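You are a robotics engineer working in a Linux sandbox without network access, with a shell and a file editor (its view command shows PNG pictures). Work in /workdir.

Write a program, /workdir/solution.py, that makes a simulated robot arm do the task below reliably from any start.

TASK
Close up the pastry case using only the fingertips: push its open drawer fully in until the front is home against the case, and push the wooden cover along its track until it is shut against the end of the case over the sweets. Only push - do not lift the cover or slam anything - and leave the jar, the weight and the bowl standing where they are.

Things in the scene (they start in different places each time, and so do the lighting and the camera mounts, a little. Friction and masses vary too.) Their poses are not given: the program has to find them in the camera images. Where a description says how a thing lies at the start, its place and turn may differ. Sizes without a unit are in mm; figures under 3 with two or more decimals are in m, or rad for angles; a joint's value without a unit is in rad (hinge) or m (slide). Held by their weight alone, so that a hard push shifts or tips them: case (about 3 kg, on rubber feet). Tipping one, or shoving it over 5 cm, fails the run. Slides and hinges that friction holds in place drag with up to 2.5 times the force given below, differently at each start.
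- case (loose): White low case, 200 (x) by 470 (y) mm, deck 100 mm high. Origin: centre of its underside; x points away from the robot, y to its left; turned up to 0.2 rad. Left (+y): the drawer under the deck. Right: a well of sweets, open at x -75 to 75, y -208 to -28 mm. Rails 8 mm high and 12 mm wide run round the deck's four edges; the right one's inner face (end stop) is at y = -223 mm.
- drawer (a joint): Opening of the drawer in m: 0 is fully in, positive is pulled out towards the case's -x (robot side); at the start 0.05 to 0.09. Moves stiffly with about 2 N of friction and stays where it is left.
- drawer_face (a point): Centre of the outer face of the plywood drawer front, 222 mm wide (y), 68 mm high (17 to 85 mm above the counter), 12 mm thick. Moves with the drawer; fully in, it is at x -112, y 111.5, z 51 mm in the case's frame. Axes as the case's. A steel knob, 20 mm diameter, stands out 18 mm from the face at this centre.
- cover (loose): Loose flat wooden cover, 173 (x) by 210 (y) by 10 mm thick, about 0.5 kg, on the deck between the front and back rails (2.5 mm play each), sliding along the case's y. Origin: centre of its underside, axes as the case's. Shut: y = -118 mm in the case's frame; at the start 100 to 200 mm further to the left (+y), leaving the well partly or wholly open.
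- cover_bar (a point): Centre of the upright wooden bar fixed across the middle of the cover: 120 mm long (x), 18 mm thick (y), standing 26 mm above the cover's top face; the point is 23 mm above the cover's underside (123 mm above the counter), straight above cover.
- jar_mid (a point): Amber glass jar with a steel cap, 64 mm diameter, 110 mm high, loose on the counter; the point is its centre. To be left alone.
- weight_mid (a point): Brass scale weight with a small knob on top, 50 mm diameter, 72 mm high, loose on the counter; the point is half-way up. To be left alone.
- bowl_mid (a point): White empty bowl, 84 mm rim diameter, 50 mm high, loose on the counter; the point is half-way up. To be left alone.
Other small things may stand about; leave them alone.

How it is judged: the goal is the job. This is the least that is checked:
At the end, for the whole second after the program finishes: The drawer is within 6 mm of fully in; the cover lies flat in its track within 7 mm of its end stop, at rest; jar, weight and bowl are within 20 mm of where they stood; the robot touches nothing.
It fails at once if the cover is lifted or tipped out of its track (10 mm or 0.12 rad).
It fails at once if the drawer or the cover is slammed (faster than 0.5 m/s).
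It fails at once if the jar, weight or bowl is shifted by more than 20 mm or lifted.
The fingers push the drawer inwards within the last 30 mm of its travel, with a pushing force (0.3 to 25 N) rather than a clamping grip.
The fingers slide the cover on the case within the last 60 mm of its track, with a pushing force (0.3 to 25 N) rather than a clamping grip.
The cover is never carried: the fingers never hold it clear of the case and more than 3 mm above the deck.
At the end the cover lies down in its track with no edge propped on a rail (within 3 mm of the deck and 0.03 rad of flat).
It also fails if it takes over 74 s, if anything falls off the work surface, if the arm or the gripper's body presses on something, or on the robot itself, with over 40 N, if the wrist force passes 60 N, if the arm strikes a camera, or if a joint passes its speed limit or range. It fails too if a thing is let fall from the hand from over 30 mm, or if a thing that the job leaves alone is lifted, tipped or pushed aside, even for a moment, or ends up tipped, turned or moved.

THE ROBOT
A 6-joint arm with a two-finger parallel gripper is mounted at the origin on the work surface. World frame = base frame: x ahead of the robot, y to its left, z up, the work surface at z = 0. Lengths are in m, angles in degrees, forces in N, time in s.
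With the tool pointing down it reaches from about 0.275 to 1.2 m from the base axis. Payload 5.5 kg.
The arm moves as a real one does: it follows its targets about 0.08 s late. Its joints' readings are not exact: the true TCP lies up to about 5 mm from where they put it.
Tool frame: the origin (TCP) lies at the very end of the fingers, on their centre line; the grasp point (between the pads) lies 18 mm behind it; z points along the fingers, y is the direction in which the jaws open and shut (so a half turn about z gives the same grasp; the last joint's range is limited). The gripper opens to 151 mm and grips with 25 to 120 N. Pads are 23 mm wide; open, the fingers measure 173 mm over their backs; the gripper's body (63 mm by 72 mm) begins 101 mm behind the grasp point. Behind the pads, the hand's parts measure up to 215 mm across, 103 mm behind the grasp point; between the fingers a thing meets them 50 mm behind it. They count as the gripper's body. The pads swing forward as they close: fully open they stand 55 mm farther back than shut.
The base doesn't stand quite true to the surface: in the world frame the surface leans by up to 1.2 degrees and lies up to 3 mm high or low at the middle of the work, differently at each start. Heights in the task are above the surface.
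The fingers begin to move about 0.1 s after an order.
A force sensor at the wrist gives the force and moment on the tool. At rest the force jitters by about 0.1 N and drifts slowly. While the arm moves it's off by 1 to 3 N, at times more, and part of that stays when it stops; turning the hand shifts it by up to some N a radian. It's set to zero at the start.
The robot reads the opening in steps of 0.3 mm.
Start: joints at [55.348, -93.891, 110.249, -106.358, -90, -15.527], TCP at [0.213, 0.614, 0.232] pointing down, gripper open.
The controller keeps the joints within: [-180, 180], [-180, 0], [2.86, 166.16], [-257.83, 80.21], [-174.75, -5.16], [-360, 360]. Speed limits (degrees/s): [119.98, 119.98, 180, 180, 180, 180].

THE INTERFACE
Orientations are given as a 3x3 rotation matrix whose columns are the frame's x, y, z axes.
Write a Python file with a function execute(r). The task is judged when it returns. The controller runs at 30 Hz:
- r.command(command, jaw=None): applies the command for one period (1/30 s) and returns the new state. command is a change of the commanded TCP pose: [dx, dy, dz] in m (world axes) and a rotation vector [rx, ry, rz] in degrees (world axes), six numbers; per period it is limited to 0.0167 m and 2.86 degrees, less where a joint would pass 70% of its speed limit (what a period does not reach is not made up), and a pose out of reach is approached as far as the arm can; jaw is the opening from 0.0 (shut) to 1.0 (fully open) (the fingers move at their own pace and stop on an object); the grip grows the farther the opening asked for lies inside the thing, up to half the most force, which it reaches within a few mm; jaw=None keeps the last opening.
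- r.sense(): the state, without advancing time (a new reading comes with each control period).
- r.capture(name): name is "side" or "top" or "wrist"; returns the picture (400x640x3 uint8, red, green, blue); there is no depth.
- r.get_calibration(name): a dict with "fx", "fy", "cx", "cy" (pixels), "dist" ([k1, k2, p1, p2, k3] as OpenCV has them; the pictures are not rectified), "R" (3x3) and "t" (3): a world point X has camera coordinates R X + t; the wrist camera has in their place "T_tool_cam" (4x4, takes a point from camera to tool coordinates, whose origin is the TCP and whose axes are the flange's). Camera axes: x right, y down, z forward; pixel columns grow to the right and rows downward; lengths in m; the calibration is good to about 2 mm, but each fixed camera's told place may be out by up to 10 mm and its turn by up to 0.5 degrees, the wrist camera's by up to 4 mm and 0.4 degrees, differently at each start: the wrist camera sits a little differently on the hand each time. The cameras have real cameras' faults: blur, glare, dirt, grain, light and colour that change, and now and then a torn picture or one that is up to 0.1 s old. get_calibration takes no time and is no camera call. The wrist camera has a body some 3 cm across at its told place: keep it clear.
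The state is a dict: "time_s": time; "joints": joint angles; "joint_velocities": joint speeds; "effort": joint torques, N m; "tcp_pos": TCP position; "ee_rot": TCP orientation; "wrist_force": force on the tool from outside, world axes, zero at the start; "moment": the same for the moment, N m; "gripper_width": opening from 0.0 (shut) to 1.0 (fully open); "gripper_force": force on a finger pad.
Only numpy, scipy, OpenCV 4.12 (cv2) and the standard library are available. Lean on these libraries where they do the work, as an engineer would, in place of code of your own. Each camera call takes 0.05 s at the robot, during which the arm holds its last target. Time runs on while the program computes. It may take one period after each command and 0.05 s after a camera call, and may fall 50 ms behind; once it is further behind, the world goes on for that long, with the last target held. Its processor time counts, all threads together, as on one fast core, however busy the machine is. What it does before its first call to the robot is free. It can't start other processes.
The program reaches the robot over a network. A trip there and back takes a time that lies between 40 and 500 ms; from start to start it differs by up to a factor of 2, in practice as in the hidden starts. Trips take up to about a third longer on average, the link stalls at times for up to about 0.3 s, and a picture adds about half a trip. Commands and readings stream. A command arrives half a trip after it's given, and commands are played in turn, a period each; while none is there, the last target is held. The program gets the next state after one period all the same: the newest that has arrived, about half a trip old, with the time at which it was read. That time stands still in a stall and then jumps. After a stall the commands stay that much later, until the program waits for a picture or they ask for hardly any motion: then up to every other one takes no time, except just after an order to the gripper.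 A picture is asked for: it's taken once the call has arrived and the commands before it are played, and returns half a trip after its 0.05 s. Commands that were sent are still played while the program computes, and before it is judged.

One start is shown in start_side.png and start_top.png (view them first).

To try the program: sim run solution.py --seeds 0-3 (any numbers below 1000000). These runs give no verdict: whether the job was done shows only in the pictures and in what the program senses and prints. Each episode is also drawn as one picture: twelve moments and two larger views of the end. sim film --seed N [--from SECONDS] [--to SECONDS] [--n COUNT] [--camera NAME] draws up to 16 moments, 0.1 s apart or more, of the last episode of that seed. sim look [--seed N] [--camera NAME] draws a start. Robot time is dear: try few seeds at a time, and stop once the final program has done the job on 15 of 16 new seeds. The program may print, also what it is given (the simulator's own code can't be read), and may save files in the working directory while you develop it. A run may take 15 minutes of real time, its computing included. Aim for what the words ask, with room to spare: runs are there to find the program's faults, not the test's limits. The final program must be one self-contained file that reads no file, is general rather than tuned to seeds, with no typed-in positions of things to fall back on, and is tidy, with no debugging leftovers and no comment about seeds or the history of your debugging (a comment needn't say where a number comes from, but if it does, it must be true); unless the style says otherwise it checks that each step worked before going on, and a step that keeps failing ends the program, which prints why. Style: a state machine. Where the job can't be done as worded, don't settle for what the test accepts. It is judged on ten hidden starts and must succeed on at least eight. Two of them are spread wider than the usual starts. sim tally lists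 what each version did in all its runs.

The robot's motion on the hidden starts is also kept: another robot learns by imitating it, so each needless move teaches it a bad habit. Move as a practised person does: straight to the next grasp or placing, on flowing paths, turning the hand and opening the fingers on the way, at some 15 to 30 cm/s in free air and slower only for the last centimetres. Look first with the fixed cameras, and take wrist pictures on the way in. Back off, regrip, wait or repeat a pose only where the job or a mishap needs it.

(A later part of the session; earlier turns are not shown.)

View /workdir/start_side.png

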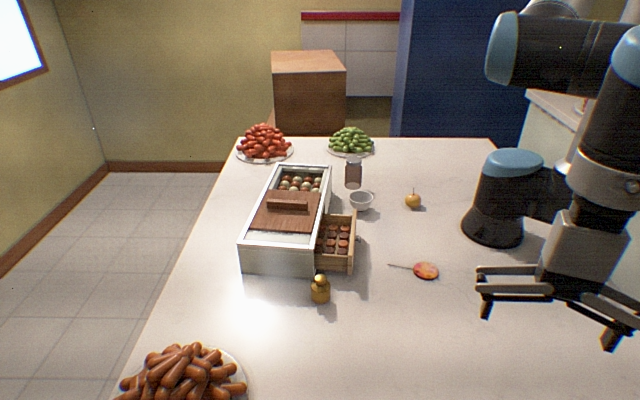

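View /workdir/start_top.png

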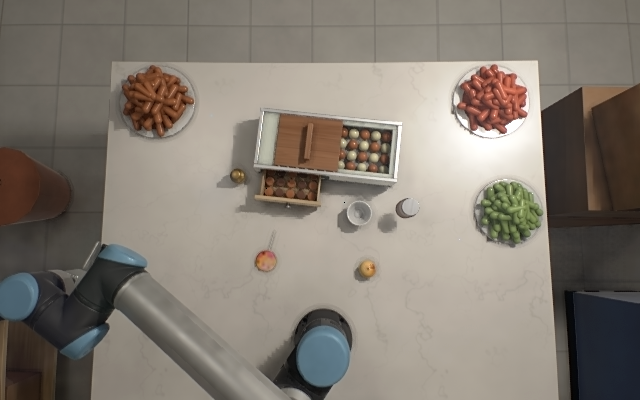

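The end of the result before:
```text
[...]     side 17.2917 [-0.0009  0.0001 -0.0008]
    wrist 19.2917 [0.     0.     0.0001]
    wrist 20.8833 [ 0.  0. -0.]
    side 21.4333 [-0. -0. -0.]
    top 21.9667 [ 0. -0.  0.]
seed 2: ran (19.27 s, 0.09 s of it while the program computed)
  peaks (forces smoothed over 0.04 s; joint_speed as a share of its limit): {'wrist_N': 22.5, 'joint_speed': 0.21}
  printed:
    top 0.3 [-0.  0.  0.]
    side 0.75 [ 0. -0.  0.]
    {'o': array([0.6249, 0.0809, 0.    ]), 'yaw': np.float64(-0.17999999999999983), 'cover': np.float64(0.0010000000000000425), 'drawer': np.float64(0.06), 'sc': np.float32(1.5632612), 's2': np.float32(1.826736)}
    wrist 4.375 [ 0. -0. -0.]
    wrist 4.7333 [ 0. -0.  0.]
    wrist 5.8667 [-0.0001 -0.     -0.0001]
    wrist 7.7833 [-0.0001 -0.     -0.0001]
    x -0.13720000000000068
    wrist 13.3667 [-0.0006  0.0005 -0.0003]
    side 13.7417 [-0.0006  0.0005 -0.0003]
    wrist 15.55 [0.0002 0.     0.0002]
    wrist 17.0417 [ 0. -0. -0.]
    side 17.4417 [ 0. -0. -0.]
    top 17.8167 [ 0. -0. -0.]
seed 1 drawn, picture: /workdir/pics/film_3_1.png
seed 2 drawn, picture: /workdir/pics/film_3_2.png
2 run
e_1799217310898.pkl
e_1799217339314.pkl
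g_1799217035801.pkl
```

```bash
cd /workdir; cat > t1.py <<'E'
import pickle,glob,cv2,numpy as np
np.set_printoptions(precision=4,suppress=True,linewidth=200)
o=[]
for f in sorted(glob.glob('d/e_*')):
    D=pickle.load(open(f,'rb'))
    w=[v[1][...,::-1] for v in D['views'] if v[0]=='wrist']; o+=[w[0]]+w[2:]
    L=np.array(D['log']); m=D['m']; c,s=np.cos(m['yaw']),np.sin(m['yaw']); R=np.array([[c,-s,0],[s,c,0],[0,0,1]])
    print(f)
    for i,l in enumerate(L):
        x=(l[1:4]-m['o'])@R
        if x[2]<.065 and (i%6==0 or abs(l[7])>7) or i%20==0: print(i,'%.2f'%l[0],x*1000,(l[4:7]-m['o'])@R*1000,l[7:10]@R,l[10:12])
cv2.imwrite('m.png',np.vstack([np.hstack(o[i:i+3]) for i in range(0,12,3)]))
E
python3 t1.py
```

View /workdir/m.png

View /workdir/pics/film_3_1.png

```text
d/e_1799217310898.pkl
0 0.78 [-500.6264  450.8013  232.0186] [-500.7217  450.9261  232.0119] [ 0.1642 -0.0722 -0.0496] [0.9996 0.    ]
20 1.47 [-463.849   404.2156  235.4418] [-488.8284  435.9052  233.0885] [ 0.1439  0.3954 -0.6029] [0.6063 0.    ]
40 2.12 [-383.0203  301.8305  242.965 ] [-426.0735  356.4755  238.9963] [-0.3858  0.2145 -0.138 ] [0. 0.]
60 2.77 [-290.7709  184.9788  251.5513] [-338.9187  246.1099  247.1195] [-0.3762  0.6021 -0.9638] [-0.  0.]
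80 3.45 [-219.7313   94.9935  258.1635] [-250.868   134.5285  255.2858] [-0.5647 -0.0299  0.1339] [0. 0.]
100 4.92 [-200.       70.      251.4156] [-199.9984   69.9993  260.0013] [-0.2228 -0.2238  0.2496] [0. 0.]
120 6.01 [-203.7037   69.2593  194.0741] [-200.005    69.9974  199.9842] [-0.3981 -0.3728  0.3844] [0. 0.]
140 6.66 [-250.   60.  120.] [-231.6354   63.678   149.3492] [-0.7992 -1.0653 -0.6853] [0. 0.]
160 7.34 [-250.       60.       60.3952] [-249.8645   60.0516   89.3514] [-1.1334 -0.2215 -0.1901] [0. 0.]
162 7.81 [-250.   60.   60.] [-250.0718   59.9707   59.898 ] [-0.2811 -0.3871 -0.1839] [-0.  0.]
168 8.01 [-250.   60.   60.] [-250.0005   59.9993   59.9964] [-0.2566 -0.2907 -0.1145] [0. 0.]
174 8.21 [-246.   60.   60.] [-249.9987   60.       60.0009] [-0.2867 -0.379  -0.258 ] [0. 0.]
180 8.41 [-238.   60.   60.] [-249.6194   60.0062   59.9627] [-0.9145 -0.3202 -0.0218] [0. 0.]
186 8.61 [-230.   60.   60.] [-242.4415   60.0128   60.0211] [-0.1906 -0.5296 -0.4557] [0. 0.]
192 8.81 [-222.   60.   60.] [-234.7682   60.0035   60.0041] [ 0.0536 -0.792   0.1035] [0. 0.]
198 9.02 [-214.   60.   60.] [-226.732    59.9983   60.0318] [-0.5238 -0.3733  0.2491] [0. 0.]
200 9.07 [-211.3333   60.       60.    ] [-224.9277   59.9963   59.9912] [-0.8177 -0.3807 -0.0038] [0. 0.]
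204 9.16 [-206.   60.   60.] [-221.7663   60.0029   59.9959] [-0.148  -0.7275 -0.394 ] [0. 0.]
210 9.42 [-198.   60.   60.] [-211.5897   60.0377   59.8917] [-3.8319 -0.0598  2.0544] [0.     1.5981]
216 9.61 [-190.   60.   60.] [-203.923    60.0922   59.9088] [-3.5596  0.4654  1.9962] [0.     1.6012]
220 9.68 [-184.6667   60.       60.    ] [-200.9229   60.1115   59.914 ] [-3.2015  0.7979  1.9788] [0.     1.6015]
222 9.78 [-182.   60.   60.] [-196.9236   60.1362   59.919 ] [-3.7863  0.9229  1.9212] [0.     1.6005]
228 10.01 [-174.   60.   60.] [-188.9099   60.1833   59.9253] [-3.8806  1.7517  2.2805] [0.     1.6062]
234 10.18 [-166.   60.   60.] [-181.9239   60.2228   59.9388] [-3.7507  1.6762  1.7476] [0.     1.5973]
240 10.40 [-158.   60.   60.] [-173.2615   60.2638   59.9407] [-3.9032  2.6046  1.8382] [0.     1.6012]
246 10.62 [-150.   60.   60.] [-164.6206   60.2752   59.917 ] [-3.4645  2.8581  1.5481] [0.     1.6015]
252 10.80 [-147.3333   60.       60.    ] [-157.3081   60.2839   59.8988] [-3.6837  2.8379  1.8634] [0.     1.6011]
258 10.97 [-145.7333   60.       60.    ] [-150.6744   60.2901   59.889 ] [-3.1028  2.9672  1.1438] [0.     1.5405]
260 11.05 [-145.2   60.    60. ] [-148.6995   60.2517   59.8882] [-2.9915  2.7451  1.1927] [0.     1.4694]
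264 11.21 [-144.1333   60.       60.    ] [-147.2599   60.2564   59.9101] [-3.2158  2.3851  1.871 ] [0.     1.5022]
270 11.38 [-142.5333   60.       60.    ] [-145.8731   60.2609   59.9062] [-3.3473  2.3066  1.5682] [0.     1.5044]
276 11.62 [-140.9333   60.       60.    ] [-144.0098   60.2642   59.9041] [-3.3552  2.726   1.3785] [0.     1.5042]
280 11.74 [-139.8667   60.       60.    ] [-143.0101   60.2724   59.9046] [-3.445   2.7385  1.7007] [0.     1.5042]
282 11.80 [-139.3333   60.       60.    ] [-142.5496   60.2624   59.8971] [-3.5614  2.6234  1.6422] [0.     1.5033]
288 12.01 [-137.7333   60.       60.    ] [-140.887    60.269    59.8937] [-3.3128  2.5627  1.886 ] [0.     1.6059]
289 12.04 [-137.4667   60.       60.    ] [-140.6934   60.2897   59.8423] [-8.2477  2.6452  4.7567] [0.     4.0053]
290 12.07 [-137.2   60.    60. ] [-140.5583   60.3161   59.7598] [-13.2034   2.4533   9.1339] [0.     6.5116]
291 12.10 [-137.2   60.    60. ] [-140.4576   60.3338   59.7075] [-17.245    2.1545  12.7719] [0.     8.5723]
292 12.13 [-137.2   60.    60. ] [-140.3247   60.3571   59.6479] [-20.4407   1.8547  15.6466] [0.     9.9779]
293 12.18 [-137.2   60.    60. ] [-140.0014   60.3669   59.6769] [-17.5376   2.0242  13.3329] [0.     8.6986]
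294 12.21 [-137.2   60.    60. ] [-139.7355   60.3673   59.6845] [-17.679    1.8126  13.3792] [0.     8.8366]
295 12.24 [-137.2   60.    60. ] [-139.4817   60.3735   59.6809] [-17.8597   1.8001  13.5252] [0.     8.8982]
296 12.28 [-137.2   60.    60. ] [-139.2188   60.3767   59.6821] [-17.934    1.7015  13.6319] [0.     8.8588]
297 12.31 [-137.2   60.    60. ] [-138.9538   60.3763   59.6822] [-17.8204   1.8913  13.4958] [0.     8.8508]
298 12.33 [-137.2   60.    60. ] [-138.753    60.3779   59.6846] [-17.7958   1.9291  13.5386] [0.     8.8537]
299 12.37 [-137.2   60.    60. ] [-138.4889   60.3808   59.6842] [-18.0555   2.0209  13.4955] [0.     8.8538]
300 12.40 [-137.2   60.    60. ] [-138.2275   60.381    59.6842] [-17.7166   2.001   13.6403] [0.     8.8028]
301 12.44 [-137.2   60.    60. ] [-137.9854   60.3795   59.695 ] [-16.9468   1.9619  12.8093] [0.     8.5187]
302 12.47 [-137.2   60.    60. ] [-137.9021   60.3782   59.6918] [-17.6514   1.934   13.2222] [0.     8.7087]
303 12.50 [-137.2   60.    60. ] [-137.8786   60.3756   59.6851] [-17.8232   1.7526  13.3607] [0.     8.8119]
304 12.53 [-137.2   60.    60. ] [-137.8659   60.3727   59.6827] [-17.9639   1.8056  13.5614] [0.     8.8652]
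305 12.57 [-137.2   60.    60. ] [-137.8632   60.3706   59.6824] [-17.8208   1.7814  13.5085] [0.    8.878]
306 12.60 [-137.2   60.    60. ] [-137.8616   60.3672   59.6829] [-18.0247   1.6313  13.5661] [0.     8.8614]
307 12.63 [-137.2   60.    60. ] [-137.8631   60.3625   59.6828] [-17.8019   1.5431  13.5563] [0.     8.8372]
308 12.67 [-137.2   60.    60. ] [-137.8612   60.3586   59.6844] [-17.995    1.5597  13.4634] [0.     8.8162]
309 12.68 [-137.2   60.    60. ] [-137.8595   60.357    59.6866] [-17.9608   1.5883  13.5922] [0.     8.8094]
310 12.72 [-137.2   60.    60. ] [-137.8586   60.3519   59.6882] [-17.8379   1.6161  13.5963] [0.     8.7971]
311 12.77 [-137.2   60.    60. ] [-137.858    60.3501   59.6884] [-17.7874   1.5767  13.5772] [0.     8.7913]
312 12.80 [-137.2   60.    60. ] [-137.8575   60.3502   59.6878] [-17.7261   1.6585  13.5221] [0.     8.7913]
313 12.83 [-137.2   60.    60. ] [-137.8593   60.3506   59.6865] [-17.7805   1.6189  13.6226] [0.     8.7913]
314 12.88 [-137.2   60.    60. ] [-137.8568   60.3497   59.6888] [-17.7546   1.4993  13.5187] [0.     8.7911]
315 12.92 [-137.2   60.    60. ] [-137.8587   60.3501   59.6865] [-17.8192   1.5327  13.5525] [0.     8.7909]
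316 13.79 [-137.4548   60.       60.    ] [-137.8563   60.3505   59.69  ] [-17.8207   1.2769  13.4374] [0.     8.7922]
317 13.82 [-138.1719   60.       60.    ] [-137.8583   60.3507   59.688 ] [-17.7995   1.3153  13.552 ] [0.     8.7907]
318 13.84 [-139.28   60.     60.  ] [-137.8579   60.3497   59.6878] [-17.8512   1.5782  13.564 ] [0.     8.7914]
319 13.85 [-140.7081   60.       60.    ] [-137.8597   60.3496   59.6859] [-17.9469   1.3697  13.6817] [0.     8.7912]
320 13.88 [-142.3852   60.       60.    ] [-137.8587   60.3492   59.6867] [-17.7491   1.5812  13.4842] [0.     8.7917]
321 13.92 [-144.24   60.     60.  ] [-137.8574   60.3507   59.6891] [-17.7791   1.6081  13.5608] [0.     8.7928]
322 13.93 [-146.2015   60.       60.    ] [-137.8593   60.3511   59.6884] [-17.6705   1.6725  13.5033] [0.     8.7908]
323 13.96 [-148.1985   60.       60.    ] [-137.8572   60.3498   59.689 ] [-17.7636   1.7362  13.6202] [0.     8.7905]
324 13.99 [-150.16   60.     60.  ] [-137.8596   60.3508   59.6885] [-17.6998   1.6196  13.6079] [0.     8.7805]
330 14.26 [-157.2   60.    60. ] [-145.0949   59.9987   60.0156] [-0.2819 -0.2614  0.034 ] [0. 0.]
340 14.59 [-154.1009   66.1982   94.0903] [-157.2303   60.134    60.7281] [-0.6555 -0.1956 -0.9202] [0. 0.]
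360 15.67 [-143.9184   79.188   170.28  ] [-147.1743   80.014   170.0486] [-0.2887  0.017   0.2803] [0. 0.]
380 16.34 [-46.1649  54.9999 178.6207] [-99.162   68.1752 174.1288] [-0.1921 -0.4501  0.7456] [0. 0.]
d/e_1799217339314.pkl
0 0.93 [-275.8008  679.3068  232.0193] [-275.8251  679.503   232.0107] [-0.0405  0.1091  0.0703] [0.9996 0.    ]
20 1.64 [-266.5276  604.7667  235.4424] [-274.3418  667.8373  232.5286] [-0.1043  2.011  -0.2779] [0.778 0.   ]
40 2.33 [-246.1473  440.9438  242.9655] [-259.9469  552.6781  237.9222] [0.1764 0.3634 0.2589] [0.012 0.   ]
60 2.93 [-222.8872  253.9735  251.5515] [-239.6441  389.6988  245.4626] [-0.8504  0.1694  0.7707] [-0.  0.]
80 3.66 [-204.9751  109.9912  258.1635] [-215.5038  195.1978  254.2948] [-0.9051  0.3676 -0.8957] [0. 0.]
100 5.39 [-200.       70.      251.4156] [-199.9996   69.9995  260.0007] [-0.9245  0.2704 -0.2133] [0. 0.]
120 6.66 [-203.7037   69.2593  194.0741] [-200.0009   69.9985  199.998 ] [-1.0381  0.2253 -0.2599] [0. 0.]
140 7.30 [-250.   60.  120.] [-219.4667   66.1525  169.0745] [-0.9604 -0.5279 -0.4015] [0. 0.]
160 7.98 [-250.       60.       60.3952] [-249.9472   59.8357  105.5852] [-0.9349  0.0709  1.006 ] [0. 0.]
162 8.64 [-250.   60.   60.] [-250.0052   60.0131   59.9764] [-1.02    0.2144 -0.0323] [0. 0.]
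168 8.83 [-250.   60.   60.] [-250.0001   59.9995   59.9994] [-1.0308  0.3199  0.0485] [0. 0.]
174 9.03 [-246.   60.   60.] [-249.9998   59.9997   59.9998] [-0.8028  0.0752 -0.1045] [0. 0.]
180 9.26 [-238.   60.   60.] [-249.9994   59.9993   60.0012] [-0.9585  0.2741  0.0061] [0. 0.]
186 9.45 [-230.   60.   60.] [-246.3887   59.7924   60.0784] [-1.1457  0.2607 -0.0718] [-0.  0.]
192 9.62 [-222.   60.   60.] [-239.4582   59.9614   60.0263] [-0.9493  0.0045  0.2517] [0. 0.]
198 9.82 [-214.   60.   60.] [-231.4552   59.9979   60.0111] [-0.8598  0.2083  0.0772] [0. 0.]
200 9.88 [-211.3333   60.       60.    ] [-229.5635   60.0073   60.0123] [-0.9652  0.2119  0.0633] [-0.  0.]
204 10.06 [-206.   60.   60.] [-222.4501   59.992    60.0123] [-0.61    0.2487 -0.0273] [0. 0.]
210 10.26 [-198.   60.   60.] [-214.4502   59.998    60.0118] [-0.5996  0.0246  0.0837] [0. 0.]
216 10.37 [-190.   60.   60.] [-210.1171   59.9968   60.0107] [-0.8343 -0.0198 -0.0415] [0. 0.]
220 10.57 [-184.6667   60.       60.    ] [-201.7825   59.9985   60.0088] [-0.9257  0.2688 -0.4011] [-0.  0.]
222 10.62 [-182.   60.   60.] [-199.7818   59.9984   60.01  ] [-0.4254 -0.1016 -0.6501] [0. 0.]
228 10.83 [-174.   60.   60.] [-192.0946   59.9992   60.0014] [-0.6994  0.5148 -0.17  ] [0. 0.]
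234 11.03 [-166.   60.   60.] [-185.7548   59.9838   60.0118] [-0.9563  0.1659  0.1033] [0. 0.]
240 11.22 [-158.   60.   60.] [-178.636    59.9611   59.8864] [-5.2353  0.1708  1.7464] [0.    2.217]
246 11.43 [-150.   60.   60.] [-170.0368   59.9593   59.8079] [-5.649  -0.7783  0.3468] [0.     2.2171]
252 11.63 [-147.3333   60.       60.    ] [-162.0996   59.9538   59.7387] [-5.6116 -1.2808 -0.2294] [0.     2.2168]
258 11.85 [-145.7333   60.       60.    ] [-153.5065   59.9477   59.661 ] [-5.6277 -2.0991 -0.6924] [0.     2.2162]
260 11.93 [-145.2   60.    60. ] [-150.5845   59.9385   59.6428] [-4.2429 -2.14   -1.3981] [0.     2.0663]
264 12.04 [-144.1333   60.       60.    ] [-148.4974   59.9583   59.6035] [-4.6804 -2.6467 -1.3876] [0.    2.109]
270 12.24 [-142.5333   60.       60.    ] [-146.8648   59.9449   59.5969] [-5.152  -2.4157 -1.4414] [0.     2.1202]
276 12.46 [-140.9333   60.       60.    ] [-145.1497   59.942    59.5833] [-5.3379 -2.5486 -1.6108] [0.     2.1204]
280 12.55 [-139.8667   60.       60.    ] [-144.4239   59.9415   59.5759] [-5.0955 -2.5117 -1.5623] [0.     2.1208]
282 12.62 [-139.3333   60.       60.    ] [-143.8944   59.9392   59.5719] [-5.0486 -2.5132 -1.5532] [0.     2.1203]
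288 12.86 [-137.7333   60.       60.    ] [-141.9767   59.9393   59.5565] [-5.3447 -2.5338 -1.9648] [0.     2.1209]
294 13.06 [-136.1333   60.       60.    ] [-140.39     59.9361   59.5439] [-5.3366 -2.7745 -2.1424] [0.     2.1199]
300 13.26 [-134.5333   60.       60.    ] [-138.8037   59.9355   59.53  ] [-5.1242 -2.6763 -2.3499] [0.   2.12]
306 13.45 [-132.9333   60.       60.    ] [-137.283    59.9358   59.5172] [-5.1481 -3.2122 -2.4152] [0.     2.1205]
312 13.64 [-131.3333   60.       60.    ] [-135.7625   59.9359   59.5035] [-5.0329 -3.0298 -2.8077] [0.     2.1203]
318 13.86 [-129.7333   60.       60.    ] [-134.0428   59.9331   59.4921] [-4.9713 -2.8889 -3.2488] [0.     2.1205]
320 13.93 [-129.2   60.    60. ] [-133.5142   59.9328   59.4863] [-5.1447 -2.8967 -3.2191] [0.     2.1219]
324 14.05 [-128.1333   60.       60.    ] [-132.523    59.9329   59.4772] [-5.038  -3.1607 -3.0341] [0.     2.1198]
330 14.17 [-126.5333   60.       60.    ] [-131.5968   59.9318   59.4708] [-5.0127 -3.2791 -2.8216] [0.     2.1213]
336 14.46 [-124.9333   60.       60.    ] [-129.2807   59.9309   59.4541] [-5.3004 -3.1024 -3.6012] [0.     2.1199]
340 14.59 [-123.8667   60.       60.    ] [-128.2234   59.9276   59.4447] [-5.1339 -3.2748 -3.5732] [0.     2.1206]
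342 14.66 [-123.3333   60.       60.    ] [-127.694    59.9318   59.4398] [-5.1183 -3.1517 -3.3893] [0.     2.1148]
348 14.85 [-121.7333   60.       60.    ] [-126.1653   59.9353   59.435 ] [-5.2468 -3.1832 -3.1378] [0.    2.117]
354 15.03 [-120.1333   60.       60.    ] [-124.7006   59.9401   59.432 ] [-5.1723 -3.5304 -3.3534] [0.     2.1206]
360 15.18 [-118.5333   60.       60.    ] [-123.5073   59.9414   59.4247] [-5.2796 -3.4382 -3.4662] [0.     2.1248]
363 15.32 [-117.7333   60.       60.    ] [-122.5324   59.9366   59.357 ] [-10.8113  -3.1647  -0.7312] [0.     4.9931]
364 15.35 [-117.4667   60.       60.    ] [-122.3997   59.9081   59.2735] [-16.2557  -2.7475   3.8967] [0.     7.7686]
365 15.38 [-117.4667   60.       60.    ] [-122.1976   59.9091   59.2422] [-14.855   -1.8445   4.0208] [0.     7.0916]
366 15.43 [-117.4667   60.       60.    ] [-121.7815   59.976    59.2482] [-15.1466  -1.1605   4.1704] [0.     7.1565]
367 15.47 [-117.4667   60.       60.    ] [-121.5203   60.01     59.2381] [-15.3445  -0.8367   4.1767] [0.     7.2817]
368 15.50 [-117.4667   60.       60.    ] [-121.2576   60.0402   59.2296] [-15.3464  -0.4929   4.2155] [0.     7.3322]
369 15.52 [-117.4667   60.       60.    ] [-121.1249   60.0538   59.226 ] [-15.4372  -0.1507   4.4333] [0.     7.3698]
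370 15.53 [-117.4667   60.       60.    ] [-121.0601   60.0612   59.2218] [-15.6242  -0.0525   4.4671] [0.     7.3839]
371 15.56 [-117.4667   60.       60.    ] [-120.7957   60.0864   59.2157] [-15.723   -0.0014   4.6523] [0.     7.4316]
372 15.59 [-117.4667   60.       60.    ] [-120.5296   60.1099   59.2098] [-15.8371   0.3363   4.6568] [0.     7.4711]
373 15.62 [-117.4667   60.       60.    ] [-120.2638   60.1309   59.2054] [-15.8767   0.5441   4.6527] [0.     7.5032]
374 15.66 [-117.4667   60.       60.    ] [-120.0008   60.1507   59.1975] [-15.909    0.8572   4.8437] [0.     7.5298]
375 15.69 [-117.4667   60.       60.    ] [-119.7357   60.167    59.1918] [-15.8216   0.9184   4.8167] [0.     7.5402]
376 15.72 [-117.4667   60.       60.    ] [-119.4705   60.1803   59.1877] [-15.9992   0.9879   5.0007] [0.     7.5646]
377 15.82 [-117.4667   60.       60.    ] [-118.7465   60.2174   59.1751] [-15.7746   1.471    4.8382] [0.     7.5284]
378 15.85 [-117.4667   60.       60.    ] [-118.5468   60.2239   59.1793] [-15.317    1.6121   4.8613] [0.     7.3093]
379 15.89 [-117.4667   60.       60.    ] [-118.4316   60.2383   59.1737] [-15.9435   1.5494   4.8266] [0.     7.5091]
380 15.93 [-117.4667   60.       60.    ] [-118.3951   60.2498   59.1708] [-16.1997   1.7446   5.1225] [0.     7.5938]
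381 15.96 [-117.4667   60.       60.    ] [-118.3794   60.2587   59.1701] [-16.3815   1.7816   5.501 ] [0.     7.6312]
382 15.99 [-117.4667   60.       60.    ] [-118.3738   60.2615   59.1717] [-16.1182   1.739    5.4122] [0.     7.5934]
383 16.02 [-117.4667   60.       60.    ] [-118.3748   60.261    59.1711] [-16.0725   1.8845   5.4794] [0.     7.5849]
384 16.05 [-117.4667   60.       60.    ] [-118.3735   60.2617   59.1734] [-16.0827   1.9542   5.4136] [0.     7.5732]
385 16.08 [-117.4667   60.       60.    ] [-118.375    60.2613   59.1727] [-16.06     1.8407   5.3427] [0.     7.5645]
386 16.12 [-117.4667   60.       60.    ] [-118.374    60.261    59.1744] [-16.1451   1.9414   5.2589] [0.   7.56]
387 16.15 [-117.4667   60.       60.    ] [-118.3733   60.2584   59.1767] [-15.9287   1.9414   5.3645] [0.     7.5538]
388 16.18 [-117.4667   60.       60.    ] [-118.3751   60.2606   59.1742] [-16.0285   1.9734   5.3426] [0.     7.5476]
389 16.22 [-117.4667   60.       60.    ] [-118.3753   60.2614   59.1745] [-16.0867   1.7093   5.3902] [0.     7.5463]
390 17.36 [-117.7215   60.       60.    ] [-118.3739   60.2593   59.1762] [-16.0349   1.8625   5.4988] [0.     7.5429]
391 17.39 [-118.4385   60.       60.    ] [-118.3752   60.2618   59.1736] [-16.0639   1.7823   5.3002] [0.     7.5423]
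392 17.43 [-119.5467   60.       60.    ] [-118.3753   60.2608   59.1743] [-16.1363   1.8697   5.204 ] [0.     7.5427]
393 17.47 [-120.9748   60.       60.    ] [-118.3756   60.2615   59.174 ] [-16.1711   1.914    5.2591] [0.     7.5427]
394 17.50 [-122.6519   60.       60.    ] [-118.3741   60.2598   59.1753] [-16.0903   1.9086   5.2267] [0.    7.542]
395 17.52 [-124.5067   60.       60.    ] [-118.3749   60.2597   59.1754] [-16.0623   1.8103   5.2409] [0.    7.543]
396 17.52 [-126.4681   60.       60.    ] [-118.3749   60.2597   59.1754] [-16.0623   1.8103   5.2409] [0.    7.543]
397 17.58 [-128.4652   60.       60.    ] [-118.3755   60.2613   59.1742] [-15.955    1.8135   5.2991] [0.     7.5426]
398 17.62 [-130.4267   60.       60.    ] [-118.374    60.259    59.1759] [-16.1512   1.945    5.2723] [0.     7.5426]
399 17.65 [-132.2815   60.       60.    ] [-118.377    60.2582   59.1739] [-16.1179   1.8528   5.2276] [0.     7.5324]
400 17.70 [-133.9585   60.       60.    ] [-118.4785   60.1994   59.2331] [-11.8071   1.5728   2.5344] [0.     5.5886]
402 17.77 [-136.4948   60.       60.    ] [-118.8257   60.2486   59.3815] [-3.2536  0.4031 -2.8056] [0.    1.106]
420 18.32 [-131.0937   72.746   130.1031] [-137.3918   60.6912   62.8421] [-0.7699 -0.1098 -1.1951] [0. 0.]
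440 19.59 [-106.4139   86.696   172.16  ] [-127.4671   80.0012  170.0003] [-0.7633 -0.129  -0.2245] [0. 0.]
460 20.19 [-30.3177 110.899  179.9674] [-77.9418  95.682  175.1717] [-1.1585  0.6029  0.3116] [0. 0.]
```

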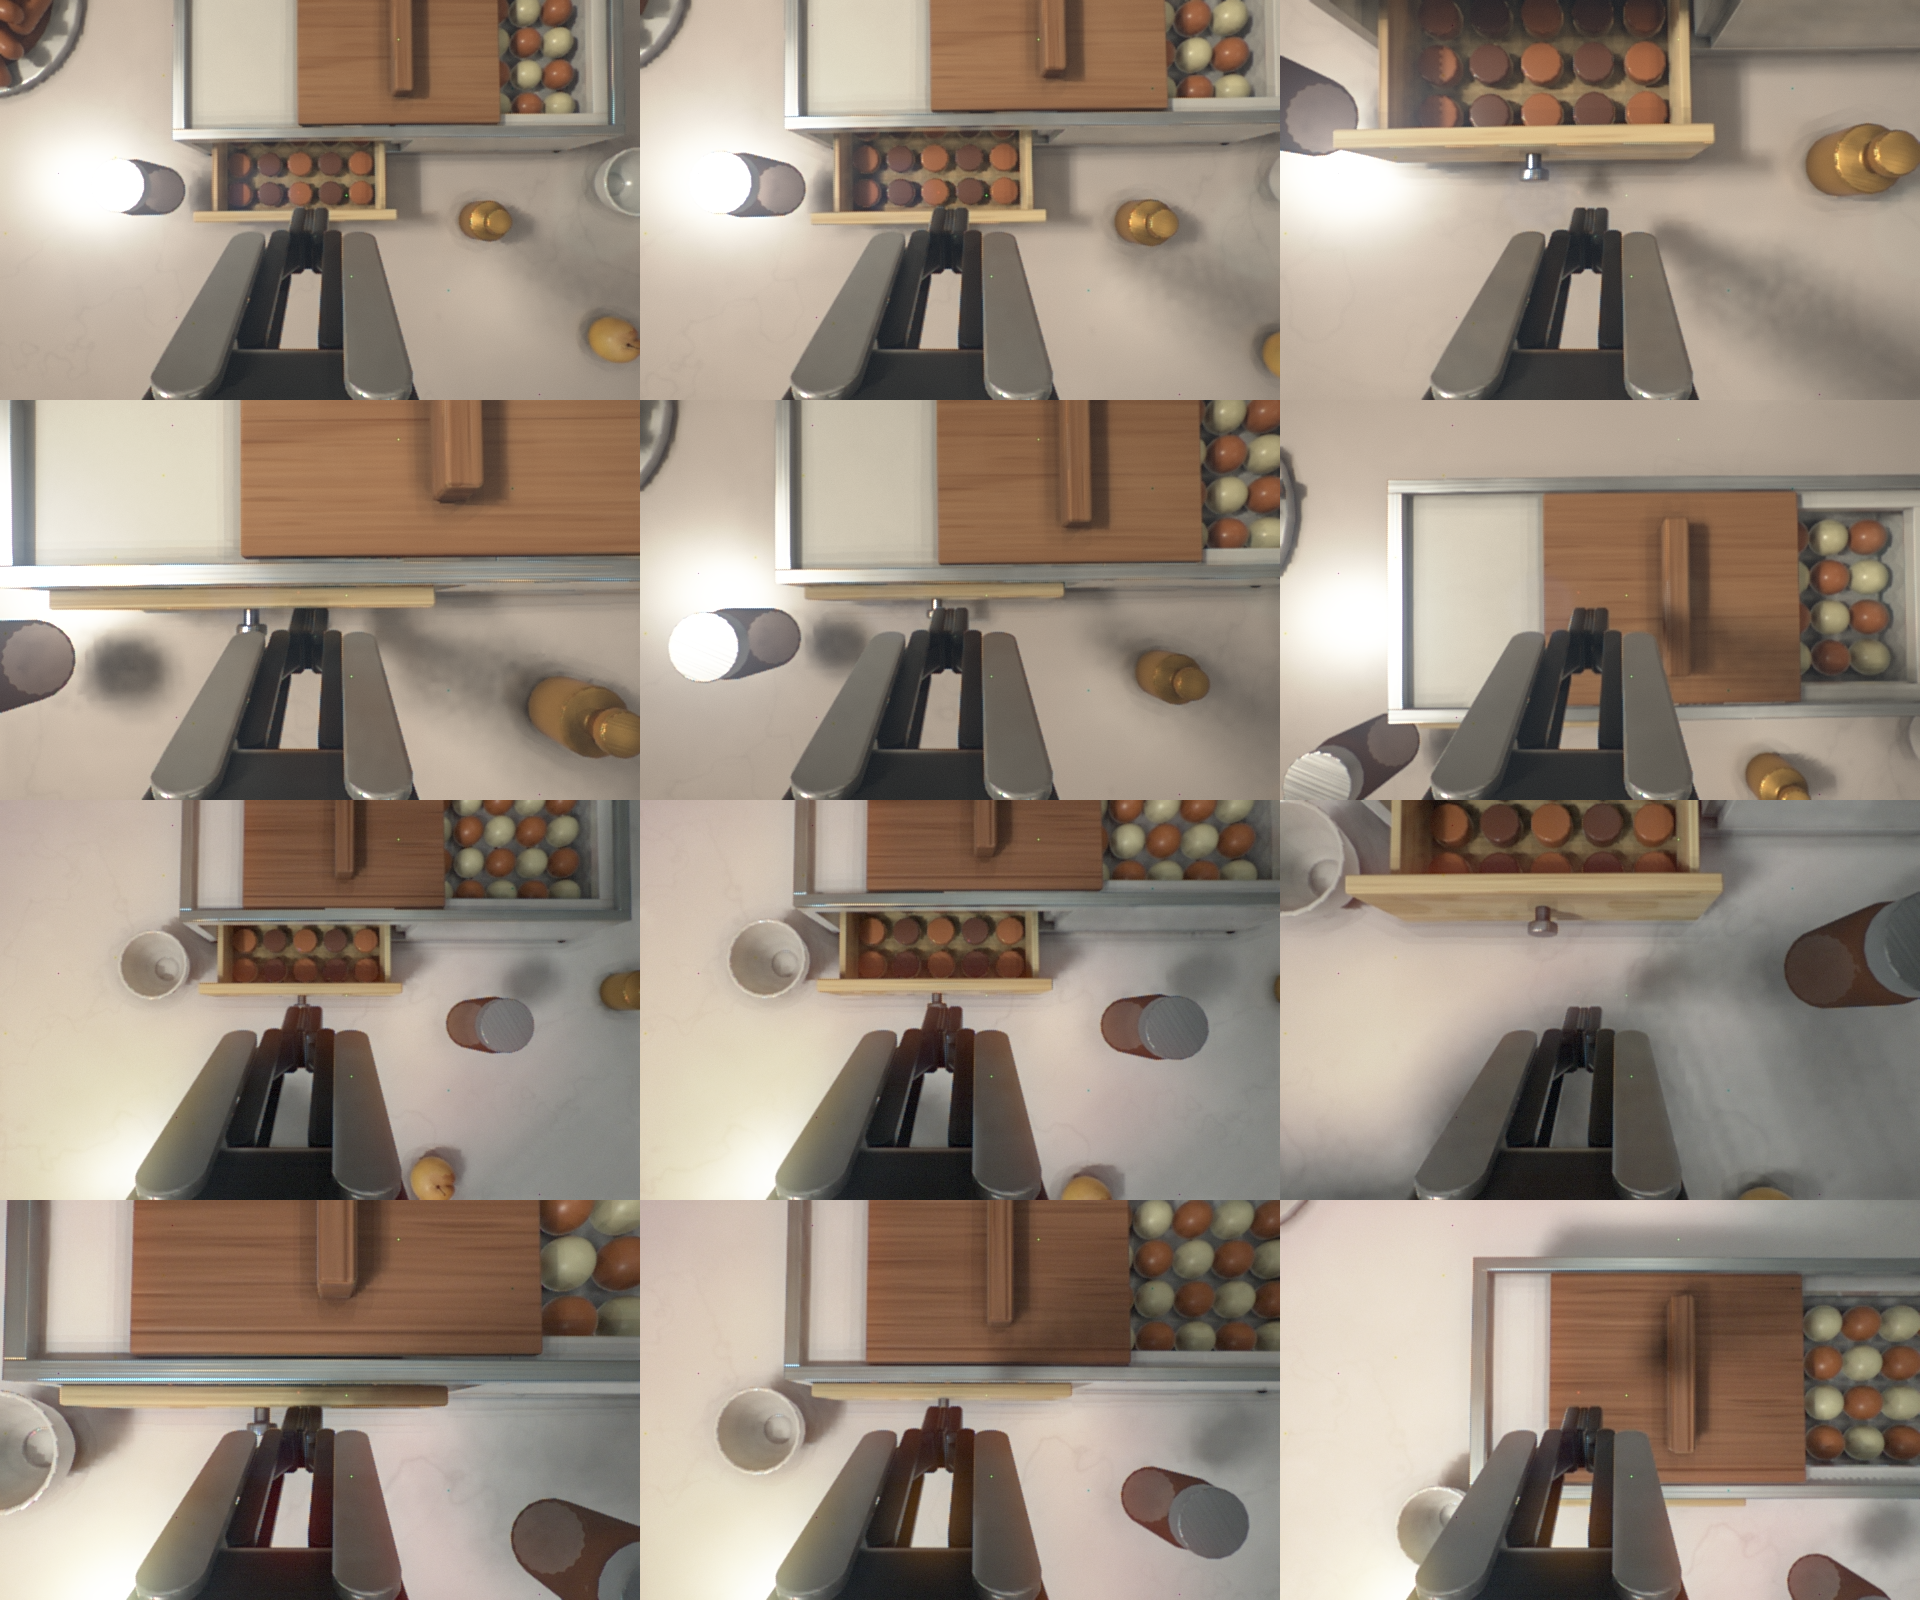

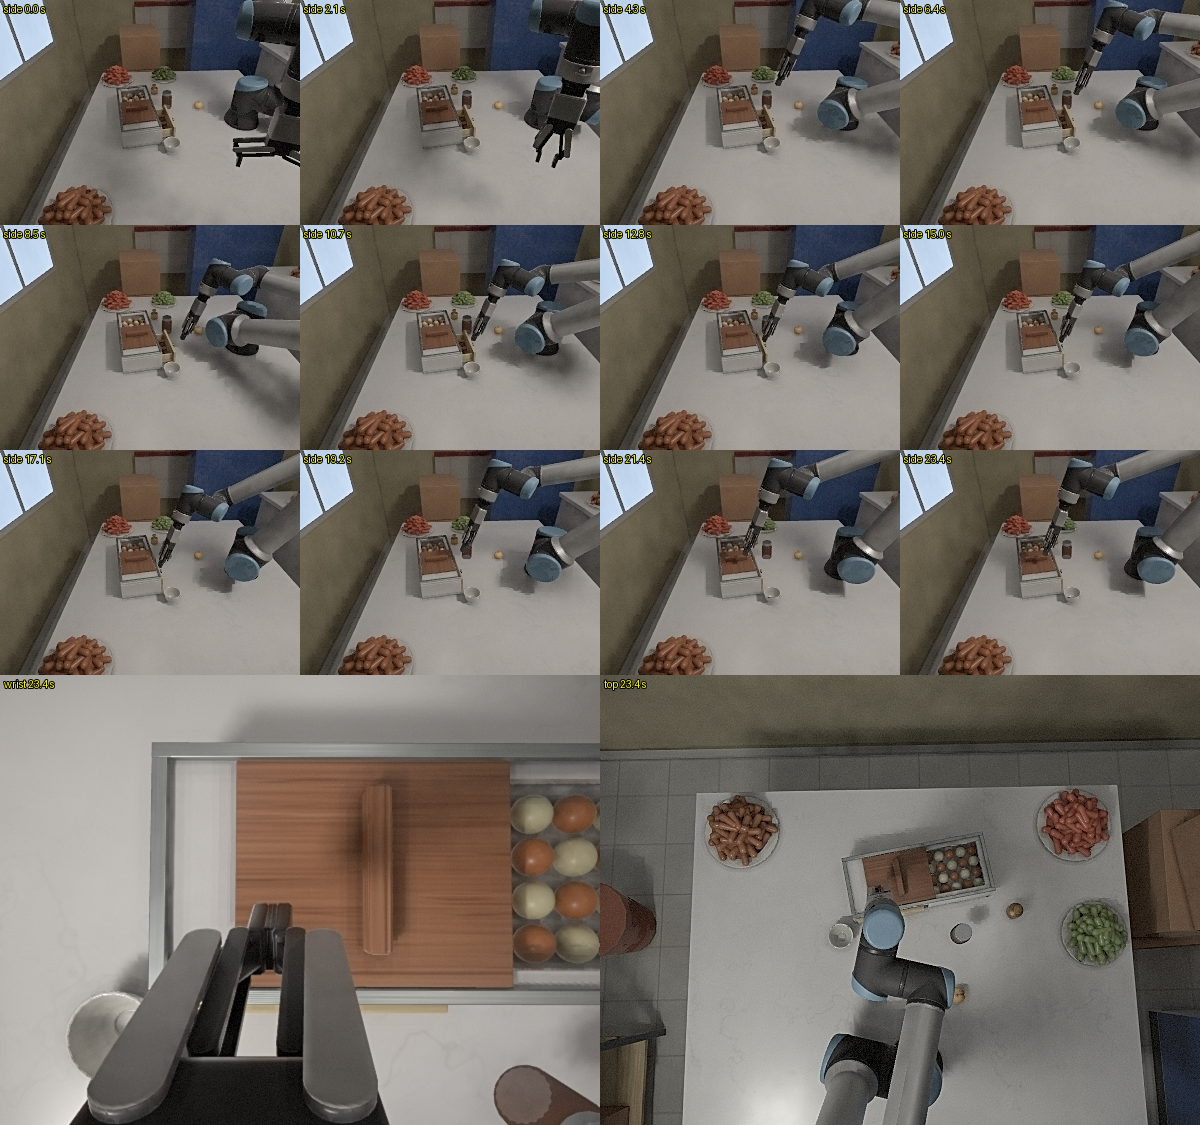

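```bash
cd /workdir; cat > t2.py <<'E'
import pickle,glob,cv2,numpy as np
np.set_printoptions(precision=4,suppress=True,linewidth=200)
o=[]
def fk(q):
    T=np.diag([-1.,-1,1,1]); 
    for th,d,a,al in zip(np.radians(q),[.1807,0,0,.17415,.11985,.11655],[0,-.6127,-.57155,0,0,0],[np.pi/2,0,0,np.pi/2,-np.pi/2,0]):
        c,s=np.cos(th),np.sin(th);ca,sa=np.cos(al),np.sin(al)
        T=T@np.array([[c,-s*ca,s*sa,a*c],[s,c*ca,-c*sa,a*s],[0,sa,ca,d],[0,0,0,1]])
    return T
for f in sorted(glob.glob('d/e_*')):
    D=pickle.load(open(f,'rb'))
    for v in D['views']:
        s=v[3];T=fk(s['joints']); print(v[0],s['joints'],s['tcp_pos'],T[:3,:3].T@(s['tcp_pos']-T[:3,3]))
    w=[v[1][...,::-1] for v in D['views'] if v[0]=='wrist']; o.append(cv2.resize(w[0][:240,160:],None,fx=4,fy=4,interpolation=cv2.INTER_CUBIC))
cv2.imwrite('m.png',np.vstack(o))
E
python3 t2.py
```

View /workdir/m.png

```text
top [  55.3478  -93.8907  110.2486 -106.3582  -90.0001  -15.5271] [0.213  0.6141 0.232 ] [0.     0.0004 0.2825]
side [  55.3477  -93.8905  110.2485 -106.358   -90.0001  -15.5271] [0.213  0.6141 0.232 ] [0.     0.0004 0.2825]
wrist [   6.498  -124.76    133.6699 -118.1178  -95.6789   15.8506] [0.4406 0.1855 0.26  ] [0.0003 0.0002 0.2824]
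wrist [   6.5003 -124.7604  133.6699 -118.1186  -95.6777   15.852 ] [0.4406 0.1855 0.26  ] [0.0003 0.0002 0.2824]
wrist [   6.4999 -122.9916  139.1647 -125.3629  -95.6776   15.852 ] [0.4405 0.1855 0.1999] [0.0003 0.0002 0.2823]
wrist [   7.5047 -120.4387  153.7033 -142.3564  -96.0076   16.8066] [0.3895 0.1846 0.0599] [0.0003 0.0001 0.2822]
wrist [   2.3342 -106.2126  147.1595 -150.4508  -94.2453   11.8849] [0.5001 0.1649 0.0597] [ 0.0002 -0.      0.2822]
side [   2.3342 -106.2127  147.1595 -150.4507  -94.2454   11.8849] [0.5001 0.1649 0.0597] [ 0.0002 -0.      0.2822]
wrist [   5.641  -114.7173  138.6626 -133.2677  -95.3932   15.0334] [0.4946 0.1859 0.1702] [0.0003 0.0001 0.2823]
wrist [  -1.611  -104.8084  131.7405 -136.7166  -92.9679    8.1886] [0.6045 0.1364 0.18  ] [0.0002 0.0001 0.2822]
side [  -1.6078 -104.8129  131.7422 -136.7169  -92.9676    8.1878] [0.6045 0.1364 0.18  ] [0.0002 0.0001 0.2822]
top [  -1.6079 -104.813   131.7423 -136.7171  -92.9674    8.1877] [0.6045 0.1364 0.18  ] [0.0002 0.0001 0.2822]
top [  55.3476  -93.8906  110.2485 -106.3582  -90.0002  -15.5272] [0.213  0.6141 0.232 ] [0.     0.0004 0.2825]
side [  55.3477  -93.8906  110.2486 -106.3583  -90.0001  -15.5271] [0.213  0.6141 0.232 ] [0.     0.0004 0.2825]
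wrist [ -40.799  -142.8927  137.0537  -97.0325  -74.5618  -49.3555] [0.3967 0.028  0.26  ] [-0.0004  0.0003  0.2826]
wrist [ -40.7948 -142.8936  137.0536  -97.0325  -74.5613  -49.3562] [0.3967 0.0281 0.26  ] [-0.0004  0.0003  0.2826]
wrist [ -40.7949 -143.3544  143.152  -102.6659  -74.5614  -49.3562] [0.3967 0.0281 0.2   ] [-0.0004  0.0003  0.2826]
wrist [ -57.9658 -156.7211  157.088   -98.0342  -71.4738  -67.0262] [0.3493 0.0093 0.06  ] [-0.0006  0.0002  0.2827]
wrist [ -28.8487 -118.4913  152.2167 -139.3768  -77.581   -37.4294] [0.4787 0.0331 0.0592] [-0.0002  0.0001  0.2822]
side [ -28.8487 -118.4913  152.2166 -139.3766  -77.5809  -37.4294] [0.4787 0.0331 0.0592] [-0.0002  0.0001  0.2822]
wrist [ -26.9713 -128.7061  143.6301 -121.0814  -78.0389  -35.5845] [0.4663 0.0509 0.1701] [-0.0002  0.0003  0.2824]
wrist [ -13.9619 -113.808   136.9018 -131.4477  -81.9146  -22.97  ] [0.5566 0.0988 0.18  ] [-0.0001  0.0002  0.2823]
side [ -13.963  -113.8091  136.9029 -131.4489  -81.9165  -22.9681] [0.5566 0.0988 0.18  ] [-0.0001  0.0002  0.2823]
top [ -13.963  -113.8091  136.9027 -131.449   -81.9166  -22.9681] [0.5566 0.0988 0.18  ] [-0.0001  0.0002  0.2823]
```

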